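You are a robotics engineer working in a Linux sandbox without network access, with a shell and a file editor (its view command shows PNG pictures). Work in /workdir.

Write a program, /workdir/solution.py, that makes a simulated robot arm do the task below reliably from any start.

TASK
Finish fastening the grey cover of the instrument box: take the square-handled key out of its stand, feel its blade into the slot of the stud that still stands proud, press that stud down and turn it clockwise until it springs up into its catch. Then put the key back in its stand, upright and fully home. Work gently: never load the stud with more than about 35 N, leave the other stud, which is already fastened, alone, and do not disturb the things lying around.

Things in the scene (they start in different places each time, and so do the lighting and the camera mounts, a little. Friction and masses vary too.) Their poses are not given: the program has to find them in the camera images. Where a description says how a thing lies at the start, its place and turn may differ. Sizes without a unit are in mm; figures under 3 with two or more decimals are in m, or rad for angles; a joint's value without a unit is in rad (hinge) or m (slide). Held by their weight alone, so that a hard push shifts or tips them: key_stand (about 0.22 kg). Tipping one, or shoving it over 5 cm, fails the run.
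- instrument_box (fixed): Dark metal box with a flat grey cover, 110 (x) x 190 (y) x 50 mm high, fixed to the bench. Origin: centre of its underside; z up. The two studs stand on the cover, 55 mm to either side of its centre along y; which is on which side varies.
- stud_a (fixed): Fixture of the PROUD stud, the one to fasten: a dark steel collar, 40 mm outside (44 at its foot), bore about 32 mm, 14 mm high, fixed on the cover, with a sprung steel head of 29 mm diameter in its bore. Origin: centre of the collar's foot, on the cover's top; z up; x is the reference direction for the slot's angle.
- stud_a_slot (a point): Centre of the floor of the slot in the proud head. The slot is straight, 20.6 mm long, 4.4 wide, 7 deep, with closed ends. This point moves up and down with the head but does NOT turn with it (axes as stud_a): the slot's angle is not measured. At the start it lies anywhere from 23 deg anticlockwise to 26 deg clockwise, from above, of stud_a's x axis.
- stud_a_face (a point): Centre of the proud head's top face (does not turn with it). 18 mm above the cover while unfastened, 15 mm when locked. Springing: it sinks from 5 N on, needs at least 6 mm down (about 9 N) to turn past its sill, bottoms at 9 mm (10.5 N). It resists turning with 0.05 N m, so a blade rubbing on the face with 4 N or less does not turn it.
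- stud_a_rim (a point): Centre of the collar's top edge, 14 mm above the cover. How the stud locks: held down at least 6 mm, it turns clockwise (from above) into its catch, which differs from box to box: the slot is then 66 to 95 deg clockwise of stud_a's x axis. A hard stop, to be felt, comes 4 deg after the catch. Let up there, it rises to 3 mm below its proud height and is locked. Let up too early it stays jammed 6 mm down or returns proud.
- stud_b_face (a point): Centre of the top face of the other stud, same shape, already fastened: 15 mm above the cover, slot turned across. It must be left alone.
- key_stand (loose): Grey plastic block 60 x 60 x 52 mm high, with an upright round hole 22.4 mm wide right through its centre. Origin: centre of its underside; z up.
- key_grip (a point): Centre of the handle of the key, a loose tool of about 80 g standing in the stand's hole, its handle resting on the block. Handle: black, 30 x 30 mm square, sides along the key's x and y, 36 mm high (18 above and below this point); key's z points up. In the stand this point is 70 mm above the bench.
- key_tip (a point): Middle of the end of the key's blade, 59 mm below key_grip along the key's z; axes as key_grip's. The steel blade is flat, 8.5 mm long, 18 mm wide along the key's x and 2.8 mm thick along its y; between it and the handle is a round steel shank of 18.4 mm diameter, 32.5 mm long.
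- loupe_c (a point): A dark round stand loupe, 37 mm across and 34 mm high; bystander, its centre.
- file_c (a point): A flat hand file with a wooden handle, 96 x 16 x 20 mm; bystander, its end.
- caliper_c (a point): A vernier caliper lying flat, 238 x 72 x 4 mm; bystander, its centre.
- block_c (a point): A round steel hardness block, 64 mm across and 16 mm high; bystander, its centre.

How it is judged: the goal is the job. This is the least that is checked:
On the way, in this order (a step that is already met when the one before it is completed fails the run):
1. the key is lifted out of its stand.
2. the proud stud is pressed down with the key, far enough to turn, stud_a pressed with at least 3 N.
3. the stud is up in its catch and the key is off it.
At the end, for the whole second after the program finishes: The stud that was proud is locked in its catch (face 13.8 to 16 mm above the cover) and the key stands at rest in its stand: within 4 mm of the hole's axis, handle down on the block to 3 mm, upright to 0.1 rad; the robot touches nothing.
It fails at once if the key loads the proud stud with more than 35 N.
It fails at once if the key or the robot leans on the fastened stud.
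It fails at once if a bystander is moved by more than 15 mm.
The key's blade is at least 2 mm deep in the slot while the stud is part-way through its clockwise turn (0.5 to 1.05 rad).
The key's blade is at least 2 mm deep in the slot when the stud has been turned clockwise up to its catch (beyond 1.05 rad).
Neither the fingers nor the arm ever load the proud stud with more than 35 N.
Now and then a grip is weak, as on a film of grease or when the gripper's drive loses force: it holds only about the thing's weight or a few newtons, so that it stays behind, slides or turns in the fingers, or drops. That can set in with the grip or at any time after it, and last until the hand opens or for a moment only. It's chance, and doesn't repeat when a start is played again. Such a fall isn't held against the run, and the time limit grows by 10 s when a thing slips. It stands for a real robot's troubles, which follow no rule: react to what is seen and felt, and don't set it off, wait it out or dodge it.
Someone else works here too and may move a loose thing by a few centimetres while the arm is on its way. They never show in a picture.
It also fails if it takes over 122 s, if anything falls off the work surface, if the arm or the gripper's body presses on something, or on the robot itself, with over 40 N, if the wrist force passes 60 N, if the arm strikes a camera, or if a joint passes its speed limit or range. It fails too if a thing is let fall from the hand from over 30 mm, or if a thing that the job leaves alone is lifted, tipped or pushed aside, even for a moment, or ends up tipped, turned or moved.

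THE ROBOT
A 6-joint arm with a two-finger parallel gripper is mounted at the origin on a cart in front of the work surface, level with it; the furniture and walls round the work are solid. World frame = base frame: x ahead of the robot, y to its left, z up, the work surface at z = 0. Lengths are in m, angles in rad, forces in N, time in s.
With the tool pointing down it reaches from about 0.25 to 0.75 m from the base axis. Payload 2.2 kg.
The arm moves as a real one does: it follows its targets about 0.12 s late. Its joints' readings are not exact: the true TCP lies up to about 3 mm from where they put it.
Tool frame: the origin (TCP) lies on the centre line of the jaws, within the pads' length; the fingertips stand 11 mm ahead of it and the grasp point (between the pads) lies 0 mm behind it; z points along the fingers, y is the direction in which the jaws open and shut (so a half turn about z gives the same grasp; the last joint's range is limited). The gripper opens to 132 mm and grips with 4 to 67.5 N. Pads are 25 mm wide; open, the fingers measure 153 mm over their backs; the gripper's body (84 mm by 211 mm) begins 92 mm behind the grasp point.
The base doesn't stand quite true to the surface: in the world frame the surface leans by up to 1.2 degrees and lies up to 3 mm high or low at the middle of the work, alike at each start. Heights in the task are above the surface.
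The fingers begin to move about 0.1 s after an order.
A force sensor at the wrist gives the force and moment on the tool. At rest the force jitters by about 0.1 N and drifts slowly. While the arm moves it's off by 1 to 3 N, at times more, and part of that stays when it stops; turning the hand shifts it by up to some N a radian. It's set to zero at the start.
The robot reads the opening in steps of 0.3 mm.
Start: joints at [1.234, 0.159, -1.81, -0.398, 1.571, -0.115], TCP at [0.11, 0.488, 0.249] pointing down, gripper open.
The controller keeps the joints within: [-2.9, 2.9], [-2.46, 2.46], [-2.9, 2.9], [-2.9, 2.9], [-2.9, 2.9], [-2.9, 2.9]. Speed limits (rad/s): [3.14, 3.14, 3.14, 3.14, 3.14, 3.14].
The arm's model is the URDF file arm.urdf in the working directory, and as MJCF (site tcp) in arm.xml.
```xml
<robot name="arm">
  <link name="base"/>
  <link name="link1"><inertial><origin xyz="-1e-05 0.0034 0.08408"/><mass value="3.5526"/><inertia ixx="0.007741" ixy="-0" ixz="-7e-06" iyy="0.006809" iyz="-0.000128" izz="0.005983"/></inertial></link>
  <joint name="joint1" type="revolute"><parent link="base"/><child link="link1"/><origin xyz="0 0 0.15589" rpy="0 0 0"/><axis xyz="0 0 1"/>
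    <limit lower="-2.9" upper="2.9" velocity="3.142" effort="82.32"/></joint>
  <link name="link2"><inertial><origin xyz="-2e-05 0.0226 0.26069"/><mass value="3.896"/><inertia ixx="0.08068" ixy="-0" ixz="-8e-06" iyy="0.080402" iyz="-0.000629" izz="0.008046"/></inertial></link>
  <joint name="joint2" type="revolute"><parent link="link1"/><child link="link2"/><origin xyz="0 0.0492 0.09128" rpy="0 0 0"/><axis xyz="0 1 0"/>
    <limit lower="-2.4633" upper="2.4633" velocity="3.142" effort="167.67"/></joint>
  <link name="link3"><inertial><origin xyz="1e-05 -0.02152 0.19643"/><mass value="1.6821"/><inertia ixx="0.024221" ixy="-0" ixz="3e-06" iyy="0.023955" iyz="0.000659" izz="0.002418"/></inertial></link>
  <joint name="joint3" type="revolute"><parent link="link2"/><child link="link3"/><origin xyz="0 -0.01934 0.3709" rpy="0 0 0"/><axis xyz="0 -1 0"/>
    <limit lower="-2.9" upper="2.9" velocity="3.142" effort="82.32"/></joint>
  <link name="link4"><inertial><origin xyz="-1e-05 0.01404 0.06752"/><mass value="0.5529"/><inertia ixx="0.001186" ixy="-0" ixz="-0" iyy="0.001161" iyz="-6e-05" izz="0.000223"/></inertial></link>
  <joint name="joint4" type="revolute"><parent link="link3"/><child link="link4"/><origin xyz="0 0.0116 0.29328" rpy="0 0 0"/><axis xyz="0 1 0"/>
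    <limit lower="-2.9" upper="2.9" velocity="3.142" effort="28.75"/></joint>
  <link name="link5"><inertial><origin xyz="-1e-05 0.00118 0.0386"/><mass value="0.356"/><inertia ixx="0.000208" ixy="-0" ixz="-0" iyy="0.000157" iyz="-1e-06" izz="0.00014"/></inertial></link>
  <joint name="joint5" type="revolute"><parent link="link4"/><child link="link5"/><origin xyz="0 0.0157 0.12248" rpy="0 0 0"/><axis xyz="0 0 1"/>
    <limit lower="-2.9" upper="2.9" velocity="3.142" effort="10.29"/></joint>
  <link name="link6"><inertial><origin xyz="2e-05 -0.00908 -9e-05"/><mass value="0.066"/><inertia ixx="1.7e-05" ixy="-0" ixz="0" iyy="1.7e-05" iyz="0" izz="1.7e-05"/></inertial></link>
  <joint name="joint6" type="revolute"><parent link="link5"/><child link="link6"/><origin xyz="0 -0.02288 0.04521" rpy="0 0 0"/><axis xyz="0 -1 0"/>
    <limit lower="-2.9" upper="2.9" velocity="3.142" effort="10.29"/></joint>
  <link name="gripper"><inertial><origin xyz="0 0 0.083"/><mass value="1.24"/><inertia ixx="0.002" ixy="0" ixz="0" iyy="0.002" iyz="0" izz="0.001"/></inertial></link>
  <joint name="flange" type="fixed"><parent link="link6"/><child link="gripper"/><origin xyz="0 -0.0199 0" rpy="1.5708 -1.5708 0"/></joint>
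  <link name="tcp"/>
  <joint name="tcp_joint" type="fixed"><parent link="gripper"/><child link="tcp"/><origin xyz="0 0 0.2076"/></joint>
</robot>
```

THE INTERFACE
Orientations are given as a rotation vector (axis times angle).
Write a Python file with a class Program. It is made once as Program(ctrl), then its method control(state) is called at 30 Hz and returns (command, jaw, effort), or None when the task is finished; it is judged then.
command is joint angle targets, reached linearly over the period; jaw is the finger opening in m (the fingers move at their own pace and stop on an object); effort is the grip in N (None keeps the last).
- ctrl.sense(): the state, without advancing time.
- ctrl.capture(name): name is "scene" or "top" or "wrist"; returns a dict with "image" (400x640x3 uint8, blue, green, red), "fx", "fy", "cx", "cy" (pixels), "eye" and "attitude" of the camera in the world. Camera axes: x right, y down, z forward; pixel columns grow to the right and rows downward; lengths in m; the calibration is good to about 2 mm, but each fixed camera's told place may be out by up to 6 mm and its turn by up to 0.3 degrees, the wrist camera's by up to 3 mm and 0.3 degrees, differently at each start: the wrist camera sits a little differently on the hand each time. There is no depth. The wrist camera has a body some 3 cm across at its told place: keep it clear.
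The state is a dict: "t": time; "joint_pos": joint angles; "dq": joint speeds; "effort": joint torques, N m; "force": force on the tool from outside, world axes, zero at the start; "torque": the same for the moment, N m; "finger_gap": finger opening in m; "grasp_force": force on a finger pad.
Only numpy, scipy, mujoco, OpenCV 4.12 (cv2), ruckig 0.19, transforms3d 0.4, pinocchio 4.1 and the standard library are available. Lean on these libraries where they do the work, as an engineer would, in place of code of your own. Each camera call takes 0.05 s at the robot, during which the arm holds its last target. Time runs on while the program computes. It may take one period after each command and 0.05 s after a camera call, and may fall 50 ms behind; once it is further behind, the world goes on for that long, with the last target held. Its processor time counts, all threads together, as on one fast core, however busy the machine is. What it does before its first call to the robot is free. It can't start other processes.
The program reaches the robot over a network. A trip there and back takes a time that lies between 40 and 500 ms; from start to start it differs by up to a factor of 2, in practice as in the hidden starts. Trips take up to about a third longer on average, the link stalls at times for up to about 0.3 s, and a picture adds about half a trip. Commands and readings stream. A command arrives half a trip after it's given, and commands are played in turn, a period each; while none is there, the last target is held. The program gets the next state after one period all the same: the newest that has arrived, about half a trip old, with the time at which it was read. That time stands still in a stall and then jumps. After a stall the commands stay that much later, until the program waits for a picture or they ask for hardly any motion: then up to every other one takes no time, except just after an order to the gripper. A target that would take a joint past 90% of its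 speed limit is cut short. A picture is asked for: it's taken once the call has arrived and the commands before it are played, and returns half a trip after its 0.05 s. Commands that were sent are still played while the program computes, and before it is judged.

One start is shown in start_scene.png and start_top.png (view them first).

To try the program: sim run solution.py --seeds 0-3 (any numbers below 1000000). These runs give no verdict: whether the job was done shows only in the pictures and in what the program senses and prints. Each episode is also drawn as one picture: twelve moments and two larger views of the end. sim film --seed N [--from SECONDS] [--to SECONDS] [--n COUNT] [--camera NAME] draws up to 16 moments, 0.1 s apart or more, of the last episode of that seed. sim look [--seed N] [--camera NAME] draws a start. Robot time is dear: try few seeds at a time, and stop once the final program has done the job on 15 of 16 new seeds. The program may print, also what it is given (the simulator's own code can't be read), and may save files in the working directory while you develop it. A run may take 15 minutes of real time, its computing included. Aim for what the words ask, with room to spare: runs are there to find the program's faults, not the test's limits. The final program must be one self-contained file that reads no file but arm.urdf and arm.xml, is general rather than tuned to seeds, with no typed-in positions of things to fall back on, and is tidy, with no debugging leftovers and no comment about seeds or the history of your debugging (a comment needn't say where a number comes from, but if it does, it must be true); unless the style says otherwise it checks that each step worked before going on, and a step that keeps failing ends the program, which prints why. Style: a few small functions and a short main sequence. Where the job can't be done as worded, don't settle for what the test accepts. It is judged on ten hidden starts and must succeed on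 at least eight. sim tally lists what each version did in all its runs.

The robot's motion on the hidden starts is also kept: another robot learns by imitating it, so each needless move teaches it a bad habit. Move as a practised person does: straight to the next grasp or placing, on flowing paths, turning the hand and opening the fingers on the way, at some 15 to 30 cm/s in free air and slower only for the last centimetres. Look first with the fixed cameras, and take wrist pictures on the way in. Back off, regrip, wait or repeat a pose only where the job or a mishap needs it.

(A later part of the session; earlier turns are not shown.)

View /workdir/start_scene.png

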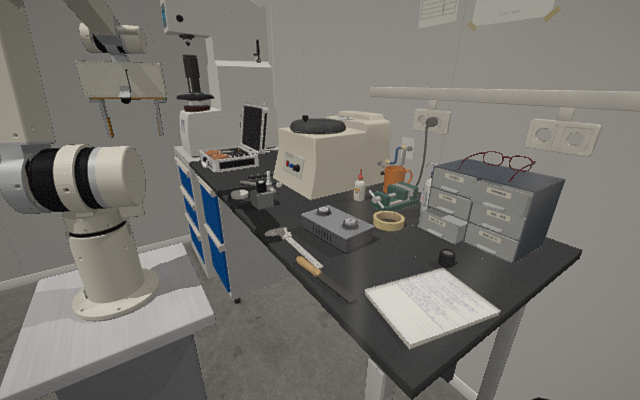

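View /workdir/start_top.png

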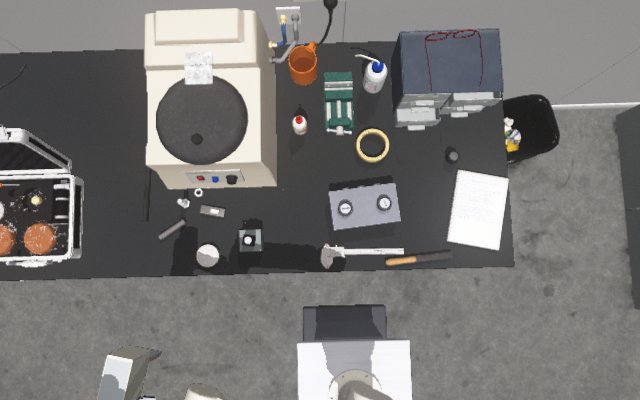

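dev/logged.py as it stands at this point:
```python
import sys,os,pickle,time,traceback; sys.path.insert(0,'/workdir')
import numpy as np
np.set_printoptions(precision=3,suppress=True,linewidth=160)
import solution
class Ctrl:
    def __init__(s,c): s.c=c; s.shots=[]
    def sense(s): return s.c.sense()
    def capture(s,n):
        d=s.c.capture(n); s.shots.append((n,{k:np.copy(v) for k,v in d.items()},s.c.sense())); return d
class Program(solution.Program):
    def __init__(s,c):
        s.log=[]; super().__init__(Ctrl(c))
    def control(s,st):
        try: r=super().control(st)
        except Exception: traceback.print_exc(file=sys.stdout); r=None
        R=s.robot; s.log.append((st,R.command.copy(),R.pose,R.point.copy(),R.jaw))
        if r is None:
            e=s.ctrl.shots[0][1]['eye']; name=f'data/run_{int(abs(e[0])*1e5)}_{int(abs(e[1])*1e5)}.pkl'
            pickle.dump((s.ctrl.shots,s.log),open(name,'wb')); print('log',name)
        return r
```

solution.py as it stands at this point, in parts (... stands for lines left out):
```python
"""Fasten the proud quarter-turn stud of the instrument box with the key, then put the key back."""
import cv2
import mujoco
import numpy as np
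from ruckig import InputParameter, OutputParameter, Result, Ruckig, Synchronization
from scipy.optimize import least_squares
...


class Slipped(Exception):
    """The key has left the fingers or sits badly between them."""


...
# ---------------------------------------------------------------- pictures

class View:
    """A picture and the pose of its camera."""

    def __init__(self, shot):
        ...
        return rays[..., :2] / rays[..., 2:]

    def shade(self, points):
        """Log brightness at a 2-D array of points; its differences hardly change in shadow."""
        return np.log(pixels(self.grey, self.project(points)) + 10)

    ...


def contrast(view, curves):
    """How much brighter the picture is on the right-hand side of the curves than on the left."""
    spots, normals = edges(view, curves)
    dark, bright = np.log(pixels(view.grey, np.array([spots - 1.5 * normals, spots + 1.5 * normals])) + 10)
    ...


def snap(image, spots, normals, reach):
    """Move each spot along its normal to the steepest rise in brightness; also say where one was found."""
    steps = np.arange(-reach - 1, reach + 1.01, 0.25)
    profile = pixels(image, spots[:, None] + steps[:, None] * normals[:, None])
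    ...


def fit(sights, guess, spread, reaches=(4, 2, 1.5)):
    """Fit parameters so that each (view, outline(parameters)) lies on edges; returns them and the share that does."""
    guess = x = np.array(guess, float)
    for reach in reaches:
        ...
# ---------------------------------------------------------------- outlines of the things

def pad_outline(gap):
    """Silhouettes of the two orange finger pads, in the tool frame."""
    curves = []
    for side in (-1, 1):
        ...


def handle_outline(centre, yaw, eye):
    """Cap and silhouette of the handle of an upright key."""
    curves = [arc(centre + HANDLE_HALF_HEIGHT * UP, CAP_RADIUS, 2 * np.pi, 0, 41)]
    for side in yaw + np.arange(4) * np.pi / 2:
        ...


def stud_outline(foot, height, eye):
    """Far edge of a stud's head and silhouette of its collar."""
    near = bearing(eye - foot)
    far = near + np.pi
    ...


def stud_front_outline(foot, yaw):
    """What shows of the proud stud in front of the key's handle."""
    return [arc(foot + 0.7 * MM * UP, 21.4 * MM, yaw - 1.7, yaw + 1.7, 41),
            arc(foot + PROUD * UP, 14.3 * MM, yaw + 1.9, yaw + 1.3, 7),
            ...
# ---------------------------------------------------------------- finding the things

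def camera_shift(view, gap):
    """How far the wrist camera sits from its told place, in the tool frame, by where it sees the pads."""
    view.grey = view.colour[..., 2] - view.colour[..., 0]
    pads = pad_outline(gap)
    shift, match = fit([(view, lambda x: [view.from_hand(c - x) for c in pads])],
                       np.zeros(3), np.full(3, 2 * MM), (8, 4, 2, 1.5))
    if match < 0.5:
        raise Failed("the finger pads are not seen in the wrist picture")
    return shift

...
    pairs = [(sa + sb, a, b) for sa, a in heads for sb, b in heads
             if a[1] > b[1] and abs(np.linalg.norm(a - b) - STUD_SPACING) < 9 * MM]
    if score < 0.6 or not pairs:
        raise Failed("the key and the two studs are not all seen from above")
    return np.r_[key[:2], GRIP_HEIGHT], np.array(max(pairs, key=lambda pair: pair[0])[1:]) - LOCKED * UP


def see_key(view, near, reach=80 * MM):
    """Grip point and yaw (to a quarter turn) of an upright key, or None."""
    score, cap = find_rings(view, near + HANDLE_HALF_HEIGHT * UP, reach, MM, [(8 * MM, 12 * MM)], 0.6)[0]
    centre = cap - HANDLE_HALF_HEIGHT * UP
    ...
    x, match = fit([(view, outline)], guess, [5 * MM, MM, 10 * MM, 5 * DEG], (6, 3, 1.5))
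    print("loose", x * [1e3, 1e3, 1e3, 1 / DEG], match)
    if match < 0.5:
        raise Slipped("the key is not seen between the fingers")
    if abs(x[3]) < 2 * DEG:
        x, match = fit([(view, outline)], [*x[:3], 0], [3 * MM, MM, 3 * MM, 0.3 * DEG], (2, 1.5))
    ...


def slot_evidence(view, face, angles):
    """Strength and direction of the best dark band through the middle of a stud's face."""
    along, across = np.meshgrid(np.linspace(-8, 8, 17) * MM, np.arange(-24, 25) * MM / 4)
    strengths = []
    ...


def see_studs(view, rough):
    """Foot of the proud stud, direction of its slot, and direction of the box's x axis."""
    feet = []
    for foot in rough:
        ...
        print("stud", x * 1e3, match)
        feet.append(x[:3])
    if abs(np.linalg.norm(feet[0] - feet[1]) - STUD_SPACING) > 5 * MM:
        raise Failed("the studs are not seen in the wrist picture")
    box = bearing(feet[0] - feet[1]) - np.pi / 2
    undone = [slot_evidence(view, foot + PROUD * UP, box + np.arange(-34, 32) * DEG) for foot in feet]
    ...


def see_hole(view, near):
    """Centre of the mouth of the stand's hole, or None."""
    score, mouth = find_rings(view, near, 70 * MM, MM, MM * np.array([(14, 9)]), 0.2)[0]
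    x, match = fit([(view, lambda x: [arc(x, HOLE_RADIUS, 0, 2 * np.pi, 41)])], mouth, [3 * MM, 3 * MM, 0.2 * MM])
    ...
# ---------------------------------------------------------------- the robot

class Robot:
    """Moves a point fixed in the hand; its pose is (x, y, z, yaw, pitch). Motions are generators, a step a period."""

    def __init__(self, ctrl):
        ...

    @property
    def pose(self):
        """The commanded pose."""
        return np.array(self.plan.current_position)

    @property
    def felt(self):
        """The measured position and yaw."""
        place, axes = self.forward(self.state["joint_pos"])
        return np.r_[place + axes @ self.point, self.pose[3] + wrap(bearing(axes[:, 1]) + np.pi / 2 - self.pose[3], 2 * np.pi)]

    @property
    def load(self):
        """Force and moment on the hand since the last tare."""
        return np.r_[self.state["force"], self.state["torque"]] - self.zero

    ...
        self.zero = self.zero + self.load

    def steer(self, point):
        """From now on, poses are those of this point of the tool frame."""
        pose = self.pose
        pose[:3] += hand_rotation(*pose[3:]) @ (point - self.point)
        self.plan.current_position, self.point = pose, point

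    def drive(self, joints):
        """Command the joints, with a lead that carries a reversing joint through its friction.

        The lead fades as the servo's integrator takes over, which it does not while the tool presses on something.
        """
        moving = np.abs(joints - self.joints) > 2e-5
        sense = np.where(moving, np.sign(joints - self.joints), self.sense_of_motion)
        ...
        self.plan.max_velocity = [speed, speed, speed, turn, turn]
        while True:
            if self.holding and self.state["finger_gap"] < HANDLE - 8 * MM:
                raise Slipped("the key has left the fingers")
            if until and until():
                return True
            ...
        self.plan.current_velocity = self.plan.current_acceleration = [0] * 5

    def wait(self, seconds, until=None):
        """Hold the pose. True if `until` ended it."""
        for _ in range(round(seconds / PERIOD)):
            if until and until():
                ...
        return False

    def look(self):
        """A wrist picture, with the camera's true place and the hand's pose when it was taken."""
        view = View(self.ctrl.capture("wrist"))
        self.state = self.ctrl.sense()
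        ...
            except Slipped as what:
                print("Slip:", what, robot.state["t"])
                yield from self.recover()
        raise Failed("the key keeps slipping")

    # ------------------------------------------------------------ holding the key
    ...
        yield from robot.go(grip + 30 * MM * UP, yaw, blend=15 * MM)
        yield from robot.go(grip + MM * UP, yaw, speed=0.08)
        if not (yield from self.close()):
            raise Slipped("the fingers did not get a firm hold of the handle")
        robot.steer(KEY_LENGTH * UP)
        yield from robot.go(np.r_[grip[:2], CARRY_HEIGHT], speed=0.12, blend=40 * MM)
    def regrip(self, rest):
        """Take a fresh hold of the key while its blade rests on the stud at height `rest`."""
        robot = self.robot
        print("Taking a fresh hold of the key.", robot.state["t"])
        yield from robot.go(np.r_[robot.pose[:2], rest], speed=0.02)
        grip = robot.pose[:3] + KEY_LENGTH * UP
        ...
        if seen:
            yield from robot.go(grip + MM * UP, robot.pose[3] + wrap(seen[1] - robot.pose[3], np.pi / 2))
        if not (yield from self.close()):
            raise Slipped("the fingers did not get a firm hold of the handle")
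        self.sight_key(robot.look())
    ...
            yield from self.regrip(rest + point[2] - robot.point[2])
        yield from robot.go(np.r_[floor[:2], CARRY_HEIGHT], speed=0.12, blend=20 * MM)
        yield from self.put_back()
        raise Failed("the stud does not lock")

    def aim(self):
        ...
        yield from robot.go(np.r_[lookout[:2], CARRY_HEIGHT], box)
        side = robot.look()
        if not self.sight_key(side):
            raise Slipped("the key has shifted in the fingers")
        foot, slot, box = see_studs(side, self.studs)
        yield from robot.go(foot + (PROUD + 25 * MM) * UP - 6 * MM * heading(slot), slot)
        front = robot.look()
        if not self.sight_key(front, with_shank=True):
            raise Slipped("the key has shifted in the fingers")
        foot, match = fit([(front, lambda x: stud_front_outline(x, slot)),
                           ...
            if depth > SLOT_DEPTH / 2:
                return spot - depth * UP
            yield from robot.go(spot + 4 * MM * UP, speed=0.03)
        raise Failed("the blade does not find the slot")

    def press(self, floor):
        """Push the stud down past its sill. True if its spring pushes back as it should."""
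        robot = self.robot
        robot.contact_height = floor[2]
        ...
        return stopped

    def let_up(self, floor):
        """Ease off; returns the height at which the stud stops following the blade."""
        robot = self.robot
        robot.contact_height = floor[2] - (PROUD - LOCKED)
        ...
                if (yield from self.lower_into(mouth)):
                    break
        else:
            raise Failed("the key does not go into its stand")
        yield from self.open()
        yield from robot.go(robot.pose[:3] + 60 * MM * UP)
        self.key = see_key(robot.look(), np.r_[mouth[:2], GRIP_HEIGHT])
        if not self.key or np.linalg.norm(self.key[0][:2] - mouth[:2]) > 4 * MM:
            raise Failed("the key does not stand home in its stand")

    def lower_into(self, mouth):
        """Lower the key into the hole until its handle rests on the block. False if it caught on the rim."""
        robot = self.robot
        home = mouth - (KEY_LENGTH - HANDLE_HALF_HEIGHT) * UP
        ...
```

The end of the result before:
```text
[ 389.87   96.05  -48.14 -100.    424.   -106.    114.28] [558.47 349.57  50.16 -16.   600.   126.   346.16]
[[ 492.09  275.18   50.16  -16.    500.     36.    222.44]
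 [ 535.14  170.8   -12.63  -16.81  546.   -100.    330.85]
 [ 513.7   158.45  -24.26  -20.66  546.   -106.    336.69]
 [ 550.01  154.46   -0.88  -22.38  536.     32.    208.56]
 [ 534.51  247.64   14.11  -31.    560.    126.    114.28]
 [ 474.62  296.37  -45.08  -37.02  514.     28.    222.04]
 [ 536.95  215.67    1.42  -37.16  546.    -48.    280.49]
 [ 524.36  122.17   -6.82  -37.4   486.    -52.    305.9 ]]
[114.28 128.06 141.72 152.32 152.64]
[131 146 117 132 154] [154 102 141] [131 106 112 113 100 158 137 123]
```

```bash
cd /workdir; cp solution.py dev/v1_solution.py; cat > solution.py <<'E'
"""Fasten the proud quarter-turn stud of the instrument box with the key, then put the key back.

All places are in the bench frame: the base frame, levelled to the work surface.
"""
import cv2
import mujoco
import numpy as np
from ruckig import InputParameter, OutputParameter, Result, Ruckig, Synchronization
from scipy.optimize import least_squares
from scipy.spatial.transform import Rotation

PERIOD = 1 / 30
MM, DEG = 1e-3, np.pi / 180
X, Y, UP = np.eye(3)

# Sizes of the things
GRIP_HEIGHT, HANDLE, HANDLE_HALF_HEIGHT, CAP_RADIUS = 70 * MM, 30 * MM, 18 * MM, 10.13 * MM
KEY_LENGTH, BLADE_LENGTH = 59 * MM, 8.5 * MM
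STAND_HEIGHT, STAND_WIDTH, HOLE_RADIUS = 52 * MM, 60 * MM, 11.2 * MM
COVER_HEIGHT, STUD_SPACING, PROUD, LOCKED, SLOT_DEPTH = 50 * MM, 110 * MM, 18 * MM, 15 * MM, 7 * MM

# The robot
BASE_TURN, BASE_PLACE = Rotation.from_euler("x", 0.58 * DEG), -3 * MM * UP
FRICTION_LAG = np.array([4.3, 4.3, 4.3, 4.3, 0, 0]) * 1e-3   # joint error that overcomes friction
INTEGRATOR_TIME = 0.23
FINGERTIP = 11 * MM
GRIP_FORCE, JAW_WIDE, JAW_OPEN, JAW_SHUT = 20.0, 110 * MM, 60 * MM, 15 * MM
FAST, SLOW = 0.24, 0.010
CARRY_HEIGHT = 100 * MM

# Where to try the blade, in turn: mm along the slot, mm across it, degrees of twist
PROBES = [(0, 0, 0), (0, 0.9, 0), (0, -0.9, 0), (0, 0, 90), (1.5, 0, 0), (-1.5, 0, 0), (0, 0, 6), (0, 0, -6),
          (0, 0.9, 90), (0, -0.9, 90), (0, 1.8, 0), (0, -1.8, 0)]


class Failed(Exception):
    """A step keeps failing, or trying it again will not help."""


class Slipped(Exception):
    """The key has left the fingers or sits badly between them."""


# ---------------------------------------------------------------- geometry

def heading(angle):
    return np.array([np.cos(angle), np.sin(angle), 0.0])


def bearing(vector):
    return np.arctan2(vector[1], vector[0])


def wrap(angle, period):
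    return (angle + period / 2) % period - period / 2


def hand_rotation(yaw, pitch):
    return Rotation.from_euler("ZY", [yaw, pitch]).as_matrix() @ np.diag([1.0, -1.0, -1.0])


def arc(centre, radius, start, stop, count=25):
    a = np.linspace(start, stop, count)
    return centre + radius * np.c_[np.cos(a), np.sin(a), 0 * a]


def side(middle, facing, length):
    """A level edge whose outward direction is `facing`, run anticlockwise."""
    half = length / 2 * heading(facing + np.pi / 2)
    return np.linspace(middle - half, middle + half, 12)


# ---------------------------------------------------------------- pictures

class View:
    """A picture and the pose of its camera."""

    def __init__(self, shot):
        self.colour = shot["image"].astype(np.float32)
        self.grey = self.colour.mean(axis=2)
        self.lens = np.array([[shot["fx"], 0, shot["cx"]], [0, shot["fy"], shot["cy"]], [0, 0, 1]])
        self.eye = BASE_PLACE + BASE_TURN.apply(np.array(shot["eye"]))
        self.axes = (BASE_TURN * Rotation.from_rotvec(np.array(shot["attitude"]))).as_matrix()
        self.hand = self.hand_axes = None

    def project(self, points):
        rays = (points - self.eye) @ self.axes @ self.lens.T
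        return rays[..., :2] / rays[..., 2:]

    def shade(self, points):
        """Log brightness at a 2-D array of points; its differences hardly change in shadow."""
        return np.log(pixels(self.grey, self.project(points)) + 10)

    def from_hand(self, curves):
        return [self.hand + curve @ self.hand_axes.T for curve in curves]


def pixels(image, uv):
    return cv2.remap(image, uv.astype(np.float32), None, cv2.INTER_LINEAR, borderMode=cv2.BORDER_REPLICATE)


def rings(*radii):
    """Pairs of offsets all round, for each (bright, dark) pair of radii in mm."""
    return MM * np.array([np.outer(pair, heading(k * np.pi / 8)[:2]) for pair in radii for k in range(16)])


def search(view, centre, reach, step, pattern, contrast_needed):
    """The best (score, place)s on a level plane for a pattern of (bright, dark) pairs of offsets."""
    ticks = np.arange(-reach, reach + step / 2, step)
    grid = centre + np.stack(np.meshgrid(ticks, ticks, [0.0]), axis=-1)[:, :, 0]
    shade, size = view.shade(grid), len(ticks)
    score = np.zeros_like(shade)
    for pair in pattern:
        bright, dark = (cv2.getRectSubPix(shade, (size, size), (size - 1) / 2 + offset / step) for offset in pair)
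        score += np.clip((bright - dark) / contrast_needed, -1, 1) / len(pattern)
    score = cv2.GaussianBlur(score, (0, 0), 1)
    peak = score == cv2.dilate(score, np.ones((9, 9)))
    return [(score[peak][i], grid[peak][i]) for i in np.argsort(-score[peak])[:5]]


def edges(view, curves):
    """Pixel positions along the curves, and normals towards their right-hand side, which is the brighter one."""
    curves = [view.project(curve) for curve in curves]
    along = np.vstack([np.diff(c, axis=0) for c in curves])
    normals = along[:, ::-1] * [-1, 1] / np.linalg.norm(along, axis=1, keepdims=True)
    return np.vstack([(c[1:] + c[:-1]) / 2 for c in curves]), normals


def contrast(view, curves, enough=0.7):
    """How much brighter the picture is on the right-hand side of the curves than on the left."""
    spots, normals = edges(view, curves)
    dark, bright = np.log(pixels(view.grey, np.array([spots - 1.5 * normals, spots + 1.5 * normals])) + 10)
    return np.clip((bright - dark) / enough, -1, 1).mean()


def snap(image, spots, normals, reach):
    """Move each spot along its normal to the steepest rise in brightness; also say where one was found."""
    steps = np.arange(-reach - 1, reach + 1.01, 0.25)
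    profile = pixels(image, spots[:, None] + steps[:, None] * normals[:, None])
    rise = cv2.GaussianBlur(profile[:, 6:] - profile[:, :-6], (3, 1), 0)
    best = np.argmax(rise[:, 1:-1], axis=1) + 1
    before, top, after = (rise[np.arange(len(rise)), best + k] for k in (-1, 0, 1))
    shift = steps[best + 3] + 0.125 * np.clip((before - after) / np.minimum(before - 2 * top + after, -1e-6), -1, 1)
    return spots + shift[:, None] * normals, (top >= np.maximum(before, after)) & (top > 3)


def fit(sights, guess, spread, reaches=(4, 2, 1.5)):
    """Fit parameters so that each (view, outline(parameters)) lies on edges; returns them and the share that does."""
    guess = x = np.array(guess, float)
    for reach in reaches:
        found = []
        for view, outline in sights:
            spots, normals = edges(view, outline(x))
            found.append((normals, *snap(view.grey, spots, normals, reach)))

        def misses(y):
            return np.concatenate([((edges(view, outline(y))[0] - spots) * normals).sum(axis=1)[seen]
                                   for (view, outline), (normals, spots, seen) in zip(sights, found)])

        def cost(y):
            miss = misses(y) * 4 / reach
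            return np.r_[np.sign(miss) * np.sqrt(np.log1p(miss ** 2)), (y - guess) / spread]

        x = least_squares(cost, x, x_scale=spread, max_nfev=6).x
    return x, np.sum(np.abs(misses(x)) < 0.7) / sum(len(seen) for _, _, seen in found)


# ---------------------------------------------------------------- outlines of the things

def pad_outline(gap):
    """Silhouettes of the two orange finger pads, in the tool frame."""
    curves = []
    for sign in (-1, 1):
        inner, outer = sign * (gap / MM / 2 - 0.9), sign * (gap / MM / 2 + 1.7)
        corners = MM * (np.array([[-11.2, inner, -25], [-11.2, inner, 4.8], [11.2, inner, 4.8], [11.2, outer, 4.8],
                                  [11.2, outer, -53.3], [0, outer, -53.3]]) + [1.4, -0.4, 0])
        for k, (count, trim) in enumerate([(15, 1), (15, 1), (8, 2), (19, 1), (11, 1)]):
            curves.append(np.linspace(corners[k], corners[k + 1], count)[trim:-trim][::sign])
    return curves


def handle_outline(grip, yaw, eye, half_width=14 * MM):
    """Cap and silhouette of the handle of an upright key."""
    curves = [arc(grip + HANDLE_HALF_HEIGHT * UP, CAP_RADIUS, 2 * np.pi, 0, 41)]
    for facing in yaw + np.arange(4) * np.pi / 2:
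        level = -UP if (eye - grip) @ heading(facing) > HANDLE / 2 else UP
        curves.append(side(grip + half_width * heading(facing) + HANDLE_HALF_HEIGHT * level, facing, 20 * MM))
    return curves


def held_key_outline(x, z, pitch, twist):
    """Cap and front edge of the handle of the key between the fingers, in the tool frame."""
    curves = [arc(-HANDLE_HALF_HEIGHT * UP, CAP_RADIUS, 0, 2 * np.pi, 41),
              side(np.array([14.6, 0, 16.8]) * MM, np.pi, 22 * MM)]
    axes = Rotation.from_euler("zy", [twist, pitch]).as_matrix()
    return [[x, 0, z] + curve @ axes.T for curve in curves]


def stud_outline(foot, height, eye):
    """Far edge of a stud's head and silhouette of its collar."""
    near = bearing(eye - foot)
    far = near + np.pi
    return [arc(foot + height * UP, 14.3 * MM, far + 1.6, far - 1.6),
            arc(foot + 0.7 * MM * UP, 21.4 * MM, near - 1.5, near + 1.5),
            arc(foot + 12.9 * MM * UP, 19.5 * MM, far - 0.8, far + 0.8, 13)]


def stud_front_outline(foot, yaw):
    """What shows of the proud stud in front of the key's handle."""
    return [arc(foot + 0.7 * MM * UP, 21.4 * MM, yaw - 1.7, yaw + 1.7, 41),
            arc(foot + PROUD * UP, 14.3 * MM, yaw + 1.9, yaw + 1.3, 7),
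            arc(foot + PROUD * UP, 14.3 * MM, yaw - 1.3, yaw - 1.9, 7)]


def hole_outline(mouth, eye):
    """Rim of the stand's hole, and the far edge of the bench seen through it."""
    far = bearing(mouth - eye)
    return [arc(mouth, HOLE_RADIUS, 0, 2 * np.pi, 41),
            arc(mouth - STAND_HEIGHT * UP, HOLE_RADIUS, far - 0.8, far + 0.8, 11)]


def stand_outline(mouth, yaw):
    """Edges of the stand's top."""
    return [side(mouth + STAND_WIDTH / 2 * heading(a), a + np.pi, 50 * MM) for a in yaw + np.arange(4) * np.pi / 2]


# ---------------------------------------------------------------- finding the things

def camera_shift(view, gap):
    """How far the wrist camera sits from its told place, in the tool frame, by where it sees the pads."""
    view.grey = view.colour[..., 2] - view.colour[..., 0]
    pads = pad_outline(gap)
    shift, match = fit([(view, lambda x: view.from_hand([curve - x for curve in pads]))],
                       np.zeros(3), np.full(3, 2 * MM), (8, 4, 2, 1.5))
    print("#shift", shift * 1e3, match)
    if match < 0.4:
        raise Failed("the finger pads are not seen in the wrist picture")
    return shift


def survey(view):
    """Rough places of the key's grip and of the studs' feet (left one first), from above."""
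    ahead, reach = 0.45 * X, 0.45
    score, key = search(view, ahead + 75 * MM * UP, reach, 2 * MM, rings((5, 14.5), (24, 14.5), (24, 46)), 0.4)[0]
    heads = search(view, ahead + (COVER_HEIGHT + LOCKED) * UP, reach, 2 * MM, rings((10, 18), (26, 18)), 0.3)
    pairs = [(score_a + score_b, a, b) for score_a, a in heads for score_b, b in heads
             if a[1] > b[1] and abs(np.linalg.norm(a - b) - STUD_SPACING) < 9 * MM]
    if score < 0.6 or not pairs:
        raise Failed("the key and the two studs are not all seen from above")
    return np.r_[key[:2], GRIP_HEIGHT], np.array(max(pairs, key=lambda pair: pair[0])[1:]) - LOCKED * UP


def see_key(view, near, reach):
    """Grip point and yaw (to a quarter turn) of an upright key, or None."""
    score, cap = search(view, near + HANDLE_HALF_HEIGHT * UP, reach, MM, rings((8, 12)), 0.6)[0]
    grip = cap - HANDLE_HALF_HEIGHT * UP
    yaw = max(np.arange(-45, 45, 3) * DEG, key=lambda a: contrast(view, handle_outline(grip, a, view.eye)[1:]))
    x, match = fit([(view, lambda x: handle_outline(x[:3], x[3], view.eye, x[4]))],
                   [*grip, yaw, 14 * MM], [5 * MM, 5 * MM, 0.1 * MM, 0.2, 0.5 * MM])
    print("#key", round(score, 2), round(match, 2), x * [1e3, 1e3, 1e3, 1 / DEG, 1e3])
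    return (x[:3], x[3]) if score > 0.7 and match > 0.4 else None


def blade_direction(view, grip, yaw):
    """`yaw`, or a quarter turn from it: the brushing marks on the key's cap run across the blade."""
    u, v = np.meshgrid(*[np.arange(-16, 17)[:, None] * MM / 2] * 2)
    cap = view.shade(grip + HANDLE_HALF_HEIGHT * UP + u[..., None] * heading(yaw) + v[..., None] * heading(yaw + np.pi / 2))
    across, along = np.gradient(cv2.GaussianBlur(cap, (0, 0), 1.5))
    even = cv2.dilate(np.hypot(across, along), np.ones((3, 3))) < 0.006
    odds = (np.sum(across[even] ** 2) + 1e-4) / (np.sum(along[even] ** 2) + 1e-4)
    print("#brush", odds, yaw / DEG)
    return wrap(yaw + np.pi / 2, np.pi) if odds > (1 if abs(yaw) > 38 * DEG else 2.5) else yaw


def see_held_key(view, gap):
    """The key's x, z, pitch and twist in the tool frame. A gap wider than the handle shows that it is twisted."""
    sight = [(view, lambda x: view.from_hand(held_key_outline(*x)))]
    twist = max(0.1 * DEG, (gap - HANDLE) / (25 * MM))
    guess = max(([x * MM, z * MM, 0, 0] for x in range(-9, 10, 2) for z in range(-20, 22, 4)),
                key=lambda x: contrast(view, sight[0][1](x)))
    x, match = fit(sight, guess, [5 * MM, 10 * MM, 5 * DEG, twist], (6, 3, 1.5))
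    print("#loose", x * [1e3, 1e3, 1 / DEG, 1 / DEG], round(match, 2), gap)
    if match < 0.4:
        raise Slipped("the key is not seen between the fingers")
    if abs(x[2]) < 1.5 * DEG:
        x, _ = fit(sight, x * [1, 1, 0, 1], [3 * MM, 3 * MM, 0.15 * DEG, twist], (2, 1.5))
    print("#held", x * [1e3, 1e3, 1 / DEG, 1 / DEG])
    return x


def slot_evidence(view, face, angles):
    """Strength and direction of the best dark band through the middle of a stud's face."""
    along, across = np.meshgrid(np.linspace(-8, 8, 17) * MM, np.arange(-24, 25) * MM / 4)
    strengths = []
    for angle in angles:
        shade = view.shade(face + along[..., None] * heading(angle) + across[..., None] * heading(angle + np.pi / 2))
        strengths.append(max((np.minimum(shade[14 - w:35 - w], shade[14 + w:35 + w]) - shade[14:35]).mean(axis=1).max()
                             for w in (5, 8, 12)))
    strengths = np.array(strengths)
    weights = np.maximum(strengths - strengths.max() + 0.2 * np.ptp(strengths), 1e-9)
    return strengths.max(), np.average(angles, weights=weights)


def see_studs(view, rough):
    """Foot of the proud stud, direction of its slot, and direction of the box's x axis."""
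    feet = []
    for foot in rough:
        _, head = search(view, foot + LOCKED * UP, 35 * MM, MM, rings((11, 17), (26, 17)), 0.3)[0]
        x, match = fit([(view, lambda x: stud_outline(x[:3], x[3], view.eye))],
                   [*(head - LOCKED * UP), 16.5 * MM], [4 * MM, 4 * MM, 0.1 * MM, 1.5 * MM], (5, 3, 2, 1.5))
        print("#stud", x * 1e3, round(match, 2))
        feet.append(x[:3])
    if abs(np.linalg.norm(feet[0] - feet[1]) - STUD_SPACING) > 6 * MM:
        raise Failed("the studs are not seen in the wrist picture")
    box = bearing(feet[0] - feet[1]) - np.pi / 2
    undone = [slot_evidence(view, foot + PROUD * UP, box + np.arange(-34, 32) * DEG) for foot in feet]
    done = [slot_evidence(view, foot + LOCKED * UP, box + np.arange(-102, -60, 2) * DEG) for foot in feet]
    print("#slots", np.array(undone)[:, 0], np.array(done)[:, 0], (np.array(undone)[:, 1] - box) / DEG)
    proud = np.argmax([a[0] - b[0] for a, b in zip(undone, done)])
    return feet[proud], undone[proud][1], box


def see_face(side_view, front_view, foot, yaw):
    """Centre of the proud stud's face: its height from both pictures, its place from the close one."""
    front = front_view, lambda x: stud_front_outline(x, yaw)
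    foot, m = fit([front, (side_view, lambda x: stud_outline(x, PROUD, side_view.eye))],
                  foot, np.full(3, 3 * MM), (5, 3, 2, 1.5))
    foot, match = fit([front], foot, [2 * MM, 2 * MM, 0.01 * MM], (2, 1.5))
    print("#foot", foot * 1e3, round(m, 2), round(match, 2))
    return foot + PROUD * UP


def see_hole(view, near):
    """Centre of the mouth of the stand's hole, or None."""
    def likeness(mouth):
        return contrast(view, hole_outline(mouth, view.eye), 0.15) + max(
            contrast(view, stand_outline(mouth, yaw), 0.15) for yaw in np.arange(0, 90, 4) * DEG)

    best = max((place for _, place in search(view, near, 70 * MM, MM, rings((14, 9)), 0.15)), key=likeness)
    mouth, match = fit([(view, lambda x: hole_outline(x, view.eye))], best, [3 * MM, 3 * MM, 0.1 * MM])
    print("#hole", mouth * 1e3, round(match, 2), likeness(mouth))
    return mouth if match > 0.45 and likeness(mouth) > 0.9 else None


# ---------------------------------------------------------------- the robot

class Robot:
    """Moves a point fixed in the hand; its pose is (x, y, z, yaw, pitch). Motions are generators, a step a period."""

    def __init__(self, ctrl):
        self.model = mujoco.MjModel.from_xml_path("arm.xml")
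        self.data = mujoco.MjData(self.model)
        shoulder = self.model.body("link1")
        shoulder.pos, shoulder.quat = BASE_PLACE + BASE_TURN.apply(shoulder.pos), np.roll(BASE_TURN.as_quat(), 1)
        self.ctrl, self.state = ctrl, ctrl.sense()
        self.joints = self.command = np.array(self.state["joint_pos"])
        self.direction, self.lead, self.contact_height = np.zeros(6), np.zeros(6), -np.inf
        self.jaw, self.holding = self.state["finger_gap"], False
        self.point, self.zero = np.zeros(3), np.zeros(6)
        self.mount, self.camera_shift = None, np.zeros(3)
        self.planner, self.plan, self.step = Ruckig(5, PERIOD), InputParameter(5), OutputParameter(5)
        self.plan.synchronization = Synchronization.Phase
        self.plan.max_acceleration, self.plan.max_jerk = [0.7, 0.7, 0.7, 4, 3], [4, 4, 4, 25, 20]
        place, axes = self.forward(self.joints)
        self.plan.current_position = [*place, bearing(axes[:, 0]), -np.arcsin(axes[2, 0])]

    def forward(self, joints):
        self.data.qpos[:] = joints
        mujoco.mj_kinematics(self.model, self.data)
        return self.data.site("tcp").xpos.copy(), self.data.site("tcp").xmat.reshape(3, 3).copy()

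    def inverse(self, pose):
        axes = hand_rotation(*pose[3:])
        place, joints, jacobian = pose[:3] - axes @ self.point, self.joints, np.zeros((6, 6))
        for _ in range(3):
            now, now_axes = self.forward(joints)
            mujoco.mj_comPos(self.model, self.data)
            mujoco.mj_jacSite(self.model, self.data, jacobian[:3], jacobian[3:], 0)
            error = np.r_[place - now, Rotation.from_matrix(axes @ now_axes.T).as_rotvec()]
            joints = joints + np.linalg.lstsq(jacobian, error, rcond=1e-3)[0]
        return joints

    @property
    def pose(self):
        """The commanded pose."""
        return np.array(self.plan.current_position)

    @property
    def felt(self):
        """The measured position and yaw."""
        place, axes = self.forward(self.state["joint_pos"])
        yaw = self.pose[3]
        return np.r_[place + axes @ self.point, yaw + wrap(bearing(axes[:, 1]) + np.pi / 2 - yaw, 2 * np.pi)]

    @property
    def load(self):
        """Force and moment on the hand since the last tare."""
        return np.r_[self.state["force"], self.state["torque"]] - self.zero

    @property
    def gap(self):
        return self.state["finger_gap"]

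    def tare(self):
        self.zero = self.zero + self.load

    def steer(self, point):
        """From now on, poses are those of this point of the tool frame."""
        pose = self.pose
        pose[:3] += hand_rotation(*pose[3:]) @ (point - self.point)
        self.plan.current_position, self.point = pose, point

    def drive(self, joints):
        """Command the joints, with a lead that carries a reversing joint through its friction.

        The lead fades as the servo's integrator takes over, which it does not while the tool presses on something.
        """
        direction = np.where(np.abs(joints - self.joints) > 2e-5, np.sign(joints - self.joints), self.direction)
        if self.pose[2] > self.contact_height:
            self.lead = self.lead * np.exp(-PERIOD / INTEGRATOR_TIME)
        self.lead = self.lead + FRICTION_LAG * (direction - self.direction)
        self.joints, self.direction, self.command = joints, direction, joints + self.lead

    def go(self, place, yaw=None, pitch=None, speed=FAST, turn=1.6, blend=0.0, sink=0.0, spin=0.0, until=None):
        """Move to a pose, or to within `blend` of it, arriving with rates `sink` and `spin`. True if `until` ended it."""
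        pose = self.pose
        self.plan.target_position = [*place, pose[3] if yaw is None else yaw, pose[4] if pitch is None else pitch]
        self.plan.target_velocity = [0, 0, -sink, spin, 0]
        self.plan.max_velocity = [speed, speed, speed, turn, turn]
        while True:
            if self.holding and self.gap < HANDLE - 8 * MM:
                self.holding = False
                raise Slipped("the key has left the fingers")
            if until and until():
                return True
            result = self.planner.update(self.plan, self.step)
            self.step.pass_to_input(self.plan)
            self.drive(self.inverse(self.pose))
            yield
            if result != Result.Working or np.linalg.norm(self.pose[:3] - place) < blend:
                return False

    def rise(self, height, blend):
        """Go straight up, if not yet that high."""
        if self.pose[2] < height - blend:
            yield from self.go(np.r_[self.pose[:2], height], speed=0.12, blend=blend)

    def halt(self):
        self.plan.current_velocity = self.plan.current_acceleration = [0] * 5

    def wait(self, seconds, until):
        """Hold the pose. True if `until` ended it."""
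        self.halt()
        for _ in range(round(seconds / PERIOD)):
            if until():
                return True
            self.drive(self.joints)
            yield
        return False

    def close(self):
        """Shut the fingers on the key's handle."""
        self.jaw = JAW_SHUT
        self.holding = yield from self.wait(1.5, lambda: self.state["grasp_force"] > 0.6 * GRIP_FORCE
                                            and abs(self.gap - HANDLE) < 3 * MM)
        if not self.holding:
            raise Slipped("the fingers did not get a firm hold of the handle")

    def open(self, gap):
        self.jaw, self.holding = gap, False
        self.steer(np.zeros(3))
        yield from self.wait(1.5, lambda: self.gap > min(gap - 2 * MM, HANDLE + 10 * MM))

    def look(self):
        """A wrist picture, with the camera's true place and the hand's pose when it was taken."""
        view = View(self.ctrl.capture("wrist"))
        self.state = self.ctrl.sense()
        if self.mount is None:
            place, axes = self.forward(self.state["joint_pos"])
            self.mount = axes.T @ (view.eye - place), axes.T @ view.axes
        view.hand_axes = view.axes @ self.mount[1].T
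        view.hand = view.eye - view.hand_axes @ self.mount[0]
        view.eye += view.hand_axes @ self.camera_shift
        return view


# ---------------------------------------------------------------- the job

class Program:
    def __init__(self, ctrl):
        self.ctrl, self.robot = ctrl, Robot(ctrl)
        self.key = self.studs = None          # (grip point, yaw) of the standing key; rough feet of the studs
        self.mouth = self.on_stud = None      # mouth of the stand's hole; (grip point, yaw) of the key in the slot
        self.key_pitch = self.key_twist = 0.0
        self.fastened = False
        self.steps = self.main()

    def control(self, state):
        self.robot.state = state
        try:
            next(self.steps)
        except StopIteration:
            print("Done: the stud is locked and the key is in its stand.")
            return None
        except Failed as reason:
            print("Stopped:", reason)
            return None
        return self.robot.command, self.robot.jaw, GRIP_FORCE

    def main(self):
        self.look_round()
        for _ in range(6):
            try:
                if not self.robot.holding:
                    yield from self.take_key()
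                    if not self.fastened:
                        yield from self.fasten()
                yield from self.put_back()
                if self.fastened:
                    return
            except Slipped as what:
                print("Slip:", what, self.robot.state["t"])
                yield from self.get_clear()
        raise Failed("the key keeps slipping")

    def look_round(self):
        top = View(self.ctrl.capture("top"))
        grip, self.studs = survey(top)
        self.key = see_key(top, grip, 20 * MM) or (grip, 0.0)
        self.mouth = np.r_[grip[:2], STAND_HEIGHT]
        self.robot.camera_shift = camera_shift(self.robot.look(), self.robot.gap)

    # ------------------------------------------------------------ holding the key

    def take_key(self):
        robot = self.robot
        near, yaw = self.key
        robot.jaw = JAW_WIDE
        for back, up in (20, 75), (60, 110):
            yield from robot.go(near - back * MM * heading(yaw) + up * MM * UP, yaw, 0)
            view = robot.look()
            seen = see_key(view, near, 80 * MM)
            if seen:
                break
        else:
            raise Failed("the key has fallen over")
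        grip, yaw = seen[0], yaw + wrap(seen[1] - yaw, np.pi / 2)
        if self.key is not self.on_stud:
            yaw, self.mouth = blade_direction(view, grip, yaw), np.r_[grip[:2], STAND_HEIGHT]
        self.key, self.key_pitch, robot.jaw = (grip, yaw), 0.0, JAW_OPEN
        robot.tare()
        yield from robot.go(grip + 22 * MM * UP, yaw, sink=0.06)
        if (yield from robot.go(grip + MM * UP, speed=0.06, until=lambda: np.linalg.norm(robot.load[:3]) > 8)):
            raise Slipped("the hand touched something on its way to the key")
        yield from robot.close()
        robot.steer(KEY_LENGTH * UP)
        yield from robot.rise(CARRY_HEIGHT, 40 * MM if grip[2] < CARRY_HEIGHT else 15 * MM)

    def sight_key(self):
        """Take a wrist picture and steer by the key's tip as it shows there."""
        view = self.robot.look()
        x, z, self.key_pitch, self.key_twist = see_held_key(view, self.robot.gap)
        self.robot.steer([x, 0, z] + KEY_LENGTH * np.array([np.sin(self.key_pitch), 0, np.cos(self.key_pitch)]))
        return view

    def check_grip(self):
        if np.linalg.norm(self.robot.point - KEY_LENGTH * UP) > 11 * MM or abs(self.key_pitch) > 2.5 * DEG \
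                or self.robot.gap > HANDLE + 3 * MM:
            raise Slipped("the key has shifted in the fingers")

    def regrip(self, floor):
        """Take a fresh hold of the key while its blade stands on the stud."""
        robot = self.robot
        print("Taking a fresh hold of the key.", robot.state["t"])
        grip = floor + (KEY_LENGTH - 2 * MM) * UP
        yield from robot.open(robot.gap + 9 * MM)
        yield from robot.go(np.r_[robot.pose[:2], grip[2]], speed=0.04)
        seen = see_key(robot.look(), grip, 20 * MM)
        if seen:
            yield from robot.go(grip, robot.pose[3] + wrap(seen[1] - robot.pose[3], np.pi / 2))
        yield from robot.close()
        self.sight_key()

    def get_clear(self):
        """After a slip: rise clear; if the key is out of the hand, expect it in the stand or slot last visited."""
        robot = self.robot
        robot.contact_height = -np.inf
        if robot.holding:
            yield from robot.rise(CARRY_HEIGHT, 15 * MM)
            return
        yield from robot.go(robot.pose[:3] + np.array(robot.plan.current_velocity[:3]) * 0.25, pitch=0)
        yield from robot.open(JAW_OPEN)
        places = [(np.r_[self.mouth[:2], GRIP_HEIGHT], self.key[1] if not self.fastened else 0.0), self.on_stud]
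        self.key = min(filter(None, places), key=lambda place: np.linalg.norm(place[0][:2] - robot.pose[:2]))
        yield from robot.rise(self.key[0][2] + 75 * MM, 35 * MM)

    # ------------------------------------------------------------ the stud

    def fasten(self):
        robot = self.robot
        side_view, foot, slot, box = yield from self.find_proud_stud()
        floor, blade_yaw = yield from self.feel_into_slot(side_view, foot, slot)
        for _ in range(4):
            stopped = (yield from self.press(floor)) and (yield from self.turn(box + blade_yaw))
            rest = yield from self.let_up(floor)
            print("#rest", (rest - floor[2]) * 1e3, robot.state["t"])
            self.on_stud = np.r_[floor[:2], rest + KEY_LENGTH], robot.pose[3]
            self.fastened = stopped and abs(floor[2] - rest - (PROUD - LOCKED)) < 1.7 * MM
            if self.fastened:
                yield from robot.go(floor + SLOT_DEPTH * UP, speed=0.025, sink=-0.025)
                yield from robot.rise(CARRY_HEIGHT, 15 * MM)
                return
            robot.halt()
            yield from robot.go(np.r_[floor[:2], rest], speed=0.02)
            yield from self.regrip(floor)
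        yield from self.give_up("the stud does not lock")

    def give_up(self, reason):
        yield from self.robot.rise(CARRY_HEIGHT, 15 * MM)
        yield from self.put_back()
        raise Failed(reason)

    def find_proud_stud(self):
        """Look at the studs from the side, on the way to them, where the slots' walls show."""
        box = bearing(self.studs[0] - self.studs[1]) - np.pi / 2
        lookout = self.studs[0] - 55 * MM * heading(box) + 55 * MM * heading(box + np.pi / 2)
        yield from self.robot.go(np.r_[lookout[:2], CARRY_HEIGHT], box)
        view = self.sight_key()
        self.check_grip()
        return view, *see_studs(view, self.studs)

    def feel_into_slot(self, side_view, foot, slot):
        """Try the blade until it sinks in; returns the slot's floor and the hand's yaw less the blade's."""
        robot = self.robot
        for along, across, twist in PROBES:
            yaw = slot + twist * DEG + self.key_twist
            yield from robot.go(foot + (PROUD + 25 * MM) * UP - 6 * MM * heading(yaw) + 4 * MM * Y, yaw)
            front_view = self.sight_key()
            self.check_grip()
            face = see_face(side_view, front_view, foot, yaw)
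            spot = face + MM * (along * heading(slot) + across * heading(slot + np.pi / 2))
            self.on_stud = spot + (KEY_LENGTH - SLOT_DEPTH) * UP, yaw
            depth = yield from self.touch_down(spot)
            if depth is None:
                yield from self.regrip(spot - SLOT_DEPTH * UP)
                depth = face[2] - robot.pose[2]
                print("#depth", depth * 1e3)
            if depth > SLOT_DEPTH / 2:
                return spot - depth * UP, round(twist / 90) * np.pi / 2
            yield from robot.go(spot + 12 * MM * UP, speed=0.04, blend=6 * MM)
        yield from self.give_up("the blade does not find the slot")

    def touch_down(self, spot):
        """Lower the blade until it bears on the stud; returns how far below `spot`, or None if the grip gives way."""
        robot = self.robot

        def bears():
            return robot.load[2] > 3.5

        robot.tare()
        yield from robot.go(spot + 3 * MM * UP, speed=0.05, sink=SLOW)
        while (yield from robot.go(spot - 14 * MM * UP, speed=SLOW, until=bears)) or (yield from robot.wait(1, bears)):
            depth = spot[2] - robot.felt[2]
            print("#contact", (robot.felt[:3] - spot) * 1e3, robot.state["t"])
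            if depth > SLOT_DEPTH / 2 or not (yield from robot.wait(0.7, lambda: robot.load[2] < 2)):
                return depth
        return None

    def press(self, floor):
        """Push the stud down past its sill. True if its spring pushes back as it should."""
        robot = self.robot
        robot.contact_height = floor[2]
        yield from robot.go(floor - 9.5 * MM * UP, speed=SLOW)
        down = yield from robot.wait(1.3, lambda: robot.felt[2] < floor[2] - 6.5 * MM and robot.load[2] > 7.3)
        print("#pressed", down, (robot.felt[:3] - floor) * 1e3, robot.load)
        return down

    def turn(self, zero):
        """Turn clockwise, slowly where the stop may be; `zero` is the yaw with the blade along the box's x axis.

        True if the stop was felt there.
        """
        robot, place, creep = self.robot, self.robot.pose[:3], 10 * DEG
        start, free, trace = robot.felt[3], robot.load[5], []

        def far_enough():
            return robot.felt[3] < zero - 68 * DEG

        def gives_way():
            return robot.load[2] < 4.5 or robot.gap > HANDLE + 4 * MM

        def ended():
            yaw = robot.felt[3]
            trace.append((yaw, robot.load[5]))
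            running = [moment for at, moment in trace if yaw + 7 * DEG < at < min(yaw + 25 * DEG, start - 10 * DEG)]
            rising = len(running) > 4 and min(moment for _, moment in trace[-3:]) > np.median(running) + 0.03
            return gives_way() or robot.load[5] > free + 0.18 or rising and far_enough()

        early = start > zero - 60 * DEG and (
            yield from robot.go(place, zero - 72 * DEG, turn=45 * DEG, spin=-creep, until=ended))
        felt = early or (yield from robot.go(place, zero - 122 * DEG, turn=creep, until=ended))
        stopped = felt and far_enough() and not gives_way()
        print("#stop", stopped, (robot.felt[3] - zero) / DEG, (robot.pose[3] - zero) / DEG, robot.load, robot.state["t"])
        robot.halt()
        yield from robot.go(place, robot.felt[3] + 6 * DEG)
        return stopped

    def let_up(self, floor):
        """Ease off; returns the height at which the stud stops following the blade."""
        robot = self.robot
        robot.contact_height = floor[2] - (PROUD - LOCKED)
        yield from robot.go(floor + SLOT_DEPTH * UP, speed=SLOW, until=lambda: robot.load[2] < 2)
        robot.contact_height = -np.inf
        return robot.felt[2]

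    # ------------------------------------------------------------ the stand

    def put_back(self):
        robot = self.robot
        for back in 15, 55, 15, 55:
            yield from robot.go(self.mouth + MM * np.array([-back, -4, 38]), 0, self.key_pitch)
            mouth = see_hole(self.sight_key(), self.mouth)
            if mouth is not None:
                self.mouth = mouth
                if (yield from self.lower_into(mouth)):
                    break
        else:
            raise Failed("the key does not go into its stand")
        yield from robot.open(JAW_OPEN)
        yield from robot.go(robot.pose[:3] + 60 * MM * UP)
        seen = see_key(robot.look(), np.r_[mouth[:2], GRIP_HEIGHT], 30 * MM)
        if not seen or np.linalg.norm(seen[0][:2] - mouth[:2]) > 5 * MM:
            raise Slipped("the key does not stand home in its stand")
        self.key = seen

    def lower_into(self, mouth):
        """Lower the key into the hole until its handle rests on the block. False if it caught on the rim."""
        robot = self.robot
        home = mouth - min(KEY_LENGTH - HANDLE_HALF_HEIGHT, robot.point[2] - FINGERTIP - 4 * MM) * UP

        def touching():
            return robot.load[2] > 3

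        robot.tare()
        yield from robot.go(mouth + 4 * MM * UP, pitch=self.key_pitch, speed=0.08, sink=0.015)
        yield from robot.go(home, speed=0.015, until=lambda: touching() or robot.felt[2] < mouth[2] - BLADE_LENGTH - MM)
        if touching():
            print("#rim", (robot.felt[:3] - mouth) * 1e3)
            robot.halt()
            yield from robot.go(mouth + 20 * MM * UP, speed=0.05, blend=8 * MM)
            return False
        yield from robot.go(home + 3 * MM * UP, speed=0.05, sink=SLOW, until=lambda: robot.load[2] > 5)
        yield from robot.go(home - 1.5 * MM * UP, speed=SLOW, until=touching)
        hit = yield from robot.wait(0.5, touching)
        print("#home", hit, (robot.felt[:3] - home) * 1e3)
        return True
E
sim run dev/logged.py --seeds 131,106,112,154 | tee data/out2.txt
```

```text
seed 131: ran (28.97 s, 0.42 s of it while the program computed)
  peaks (forces smoothed over 0.04 s; joint_speed as a share of its limit): {'wrist_N': 13.11, 'joint_speed': 0.51}
  printed:
    #key 0.98 0.92 [494.493 264.327  70.     51.768  14.825]
    #shift [-1.294  1.942 -1.522] 1.0
    #key 0.95 0.92 [494.728 264.666  70.021 -37.142  14.081]
    #brush 4.398618 52.857558909330805
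    #loose [-0.842  1.832  0.317 -0.01 ] 1.0 0.029927999999999996
    #held [-0.811  1.657  0.098 -0.021]
    #stud [503.415  27.39   50.004  17.359] 0.97
    #stud [480.992 -80.126  49.995  15.496] 0.97
    #slots [0.268 0.011] [-0.     0.185] [18.388 -1.545]
    #loose [-0.844  1.847  0.314 -0.   ] 0.94 0.029927999999999996
    #held [-0.85   1.736  0.077 -0.001]
    #foot [503.218  27.38   49.817] 0.96 0.92
    #contact [ 0.352 -0.035 -7.653] 12.75
    #pressed True [ 0.835 -0.037 -6.705] [-2.855 -0.128  8.457 -0.162  0.693  0.013]
    #stop True -79.6213340706815 -85.58757464008819 [-6.453 -1.273 11.89  -0.7    1.736  0.135] 17.1333
    #rest -2.475729985181613 18.8417
    #loose [-0.812  1.697  0.22  -0.01 ] 0.98 0.029927999999999996
    #held [-0.804  1.619  0.068 -0.018]
    #hole [493.253 266.235  51.987] 0.88 1.7013891
    #home True [ 0.909 -1.51  -0.852]
    #key 0.96 0.87 [494.132 266.539  70.023   0.159  14.153]
    Done: the stud is locked and the key is in its stand.
    log data/run_37396_8199.pkl
seed 106: ran (25.77 s, 0.38 s of it while the program computed)
  peaks (forces smoothed over 0.04 s; joint_speed as a share of its limit): {'wrist_N': 14.92, 'joint_speed': 0.5}
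  printed:
    #key 0.98 1.0 [443.349 248.722  70.    -48.948  14.715]
    #shift [-0.078  0.662  0.017] 0.9901960784313726
    #key 0.95 0.99 [444.116 251.153  70.012  42.034  14.449]
    #brush 0.27006316 -47.96559399278446
    #loose [-0.419  1.616  0.641  0.002] 1.0 0.029927999999999996
    #held [-0.346  1.233  0.21   0.003]
    #stud [508.895  37.895  49.993  17.086] 0.93
    #stud [506.525 -71.689  49.998  15.253] 0.95
    #slots [0.119 0.001] [-0.002  0.048] [ 0.494 -1.198]
    #loose [-0.426  1.744  0.743  0.012] 0.96 0.029927999999999996
    #held [-0.474  1.533  0.177  0.018]
    #foot [508.872  37.831  49.44 ] 0.94 0.94
    #contact [ 0.285 -0.044 -6.826] 10.5583
    #pressed True [ 0.976  0.007 -6.703] [-0.582 -1.061  8.367 -0.254  0.259  0.003]
    #stop True -86.4441492225551 -90.5586406990307 [-6.505 -4.06  13.761 -0.882  1.625  0.065] 15.15
    #rest -2.4352388595794485 16.65
    #loose [-0.484  1.724  0.552  0.001] 1.0 0.029927999999999996
    #held [-0.403  1.358  0.182  0.001]
    #hole [443.444 251.698  52.008] 0.96 1.7474426
    #home True [ 0.682 -0.719 -0.47 ]
    #key 0.95 0.88 [444.811 251.879  70.012   0.359  14.251]
    Done: the stud is locked and the key is in its stand.
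    log data/run_36954_6220.pkl
seed 112: ran (30.72 s, 0.41 s of it while the program computed)
  peaks (forces smoothed over 0.04 s; joint_speed as a share of its limit): {'wrist_N': 16.99, 'joint_speed': 0.51}
  printed:
    #key 0.97 0.99 [479.646 291.561  70.001  47.921  14.847]
    #shift [-0.402 -0.843 -0.082] 0.9705882352941176
    #key 0.97 0.99 [477.711 283.71   70.025 -41.909  14.044]
    #brush 3.6134932 48.09060426409132
    #loose [-1.324  1.461 -0.139 -0.002] 1.0 0.029927999999999996
    #held [-1.346  1.552 -0.041 -0.004]
    #stud [517.098  19.206  50.001  17.558] 0.95
    #stud [486.275 -86.352  50.006  15.461] 0.95
    #slots [ 0.217 -0.   ] [-0.     0.067] [-16.593  -0.345]
    #loose [-1.252  1.194 -0.219  0.006] 0.98 0.029927999999999996
    #held [-1.256  1.243 -0.068  0.011]
    #foot [516.579  19.013  49.245] 0.93 0.94
    #contact [ 0.253  0.048 -6.282] 12.725
    #pressed True [ 0.809  0.041 -7.104] [-2.491 -0.673  8.249 -0.141  0.782  0.009]
    #stop True -101.87216966904775 -108.3572977413055 [-7.07  -0.105 12.575 -0.032  1.93   0.096] 18.7
    #rest -2.6745684022870115 20.425
    #loose [-1.373  1.659 -0.146 -0.001] 1.0 0.029927999999999996
    #held [-1.403  1.76  -0.042 -0.003]
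    #hole [475.901 284.373  52.007] 0.96 1.7580799
    #home True [ 0.484 -0.114 -0.813]
    #key 0.96 0.87 [476.815 284.454  70.022  -0.241  14.184]
    Done: the stud is locked and the key is in its stand.
    log data/run_38248_8521.pkl
seed 154: ran (27.8 s, 0.37 s of it while the program computed)
  peaks (forces smoothed over 0.04 s; joint_speed as a share of its limit): {'wrist_N': 23.05, 'joint_speed': 0.38}
  printed:
    #key 0.98 1.0 [529.659 242.95   70.001  14.605  14.857]
    #shift [ 0.436  1.898 -1.081] 1.0
    #key 0.97 0.98 [534.953 239.73   70.021  16.355  14.15 ]
    #brush 0.19030847 16.355324451451352
    #loose [-0.358  0.764 -0.445 -0.007] 1.0 0.029927999999999996
    #held [-0.375  0.926 -0.118 -0.019]
    #stud [562.125 117.958  49.997  15.994] 0.98
    #stud [542.613   9.441  50.028  18.007] 0.9
    #slots [-0.001  0.556] [ 0.151 -0.001] [-0.113 11.535]
    #loose [-0.158  0.043 -0.583  0.004] 0.94 0.029927999999999996
    #held [-0.162  0.259 -0.108  0.008]
    #foot [541.94   10.352  51.552] 0.86 0.96
    #contact [ 0.249 -0.061 -7.82 ] 11.8
    #pressed True [ 0.903 -0.091 -6.503] [-2.493  0.388  8.584 -0.127  0.645 -0.001]
    #stop True -84.90976707262908 -90.44330825024402 [-12.075  -2.012  18.241  -0.77    3.437   0.102] 16.5667
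    #rest -2.822333710068292 18.2333
    #loose [-0.39   0.7   -0.415  0.005] 1.0 0.029927999999999996
    #held [-0.45   0.904 -0.135  0.009]
    #hole [534.49  239.112  52.008] 0.78 1.8291653
    #home True [ 0.37  -0.274 -0.087]
    #key 0.97 0.87 [535.974 239.229  70.025   0.188  14.27 ]
    Done: the stud is locked and the key is in its stand.
    log data/run_38409_9159.pkl
seed 106 drawn, picture: /workdir/pics/film_24_106.png
seed 112 drawn, picture: /workdir/pics/film_24_112.png
seed 131 drawn, picture: /workdir/pics/film_24_131.png
seed 154 drawn, picture: /workdir/pics/film_24_154.png
4 run
```

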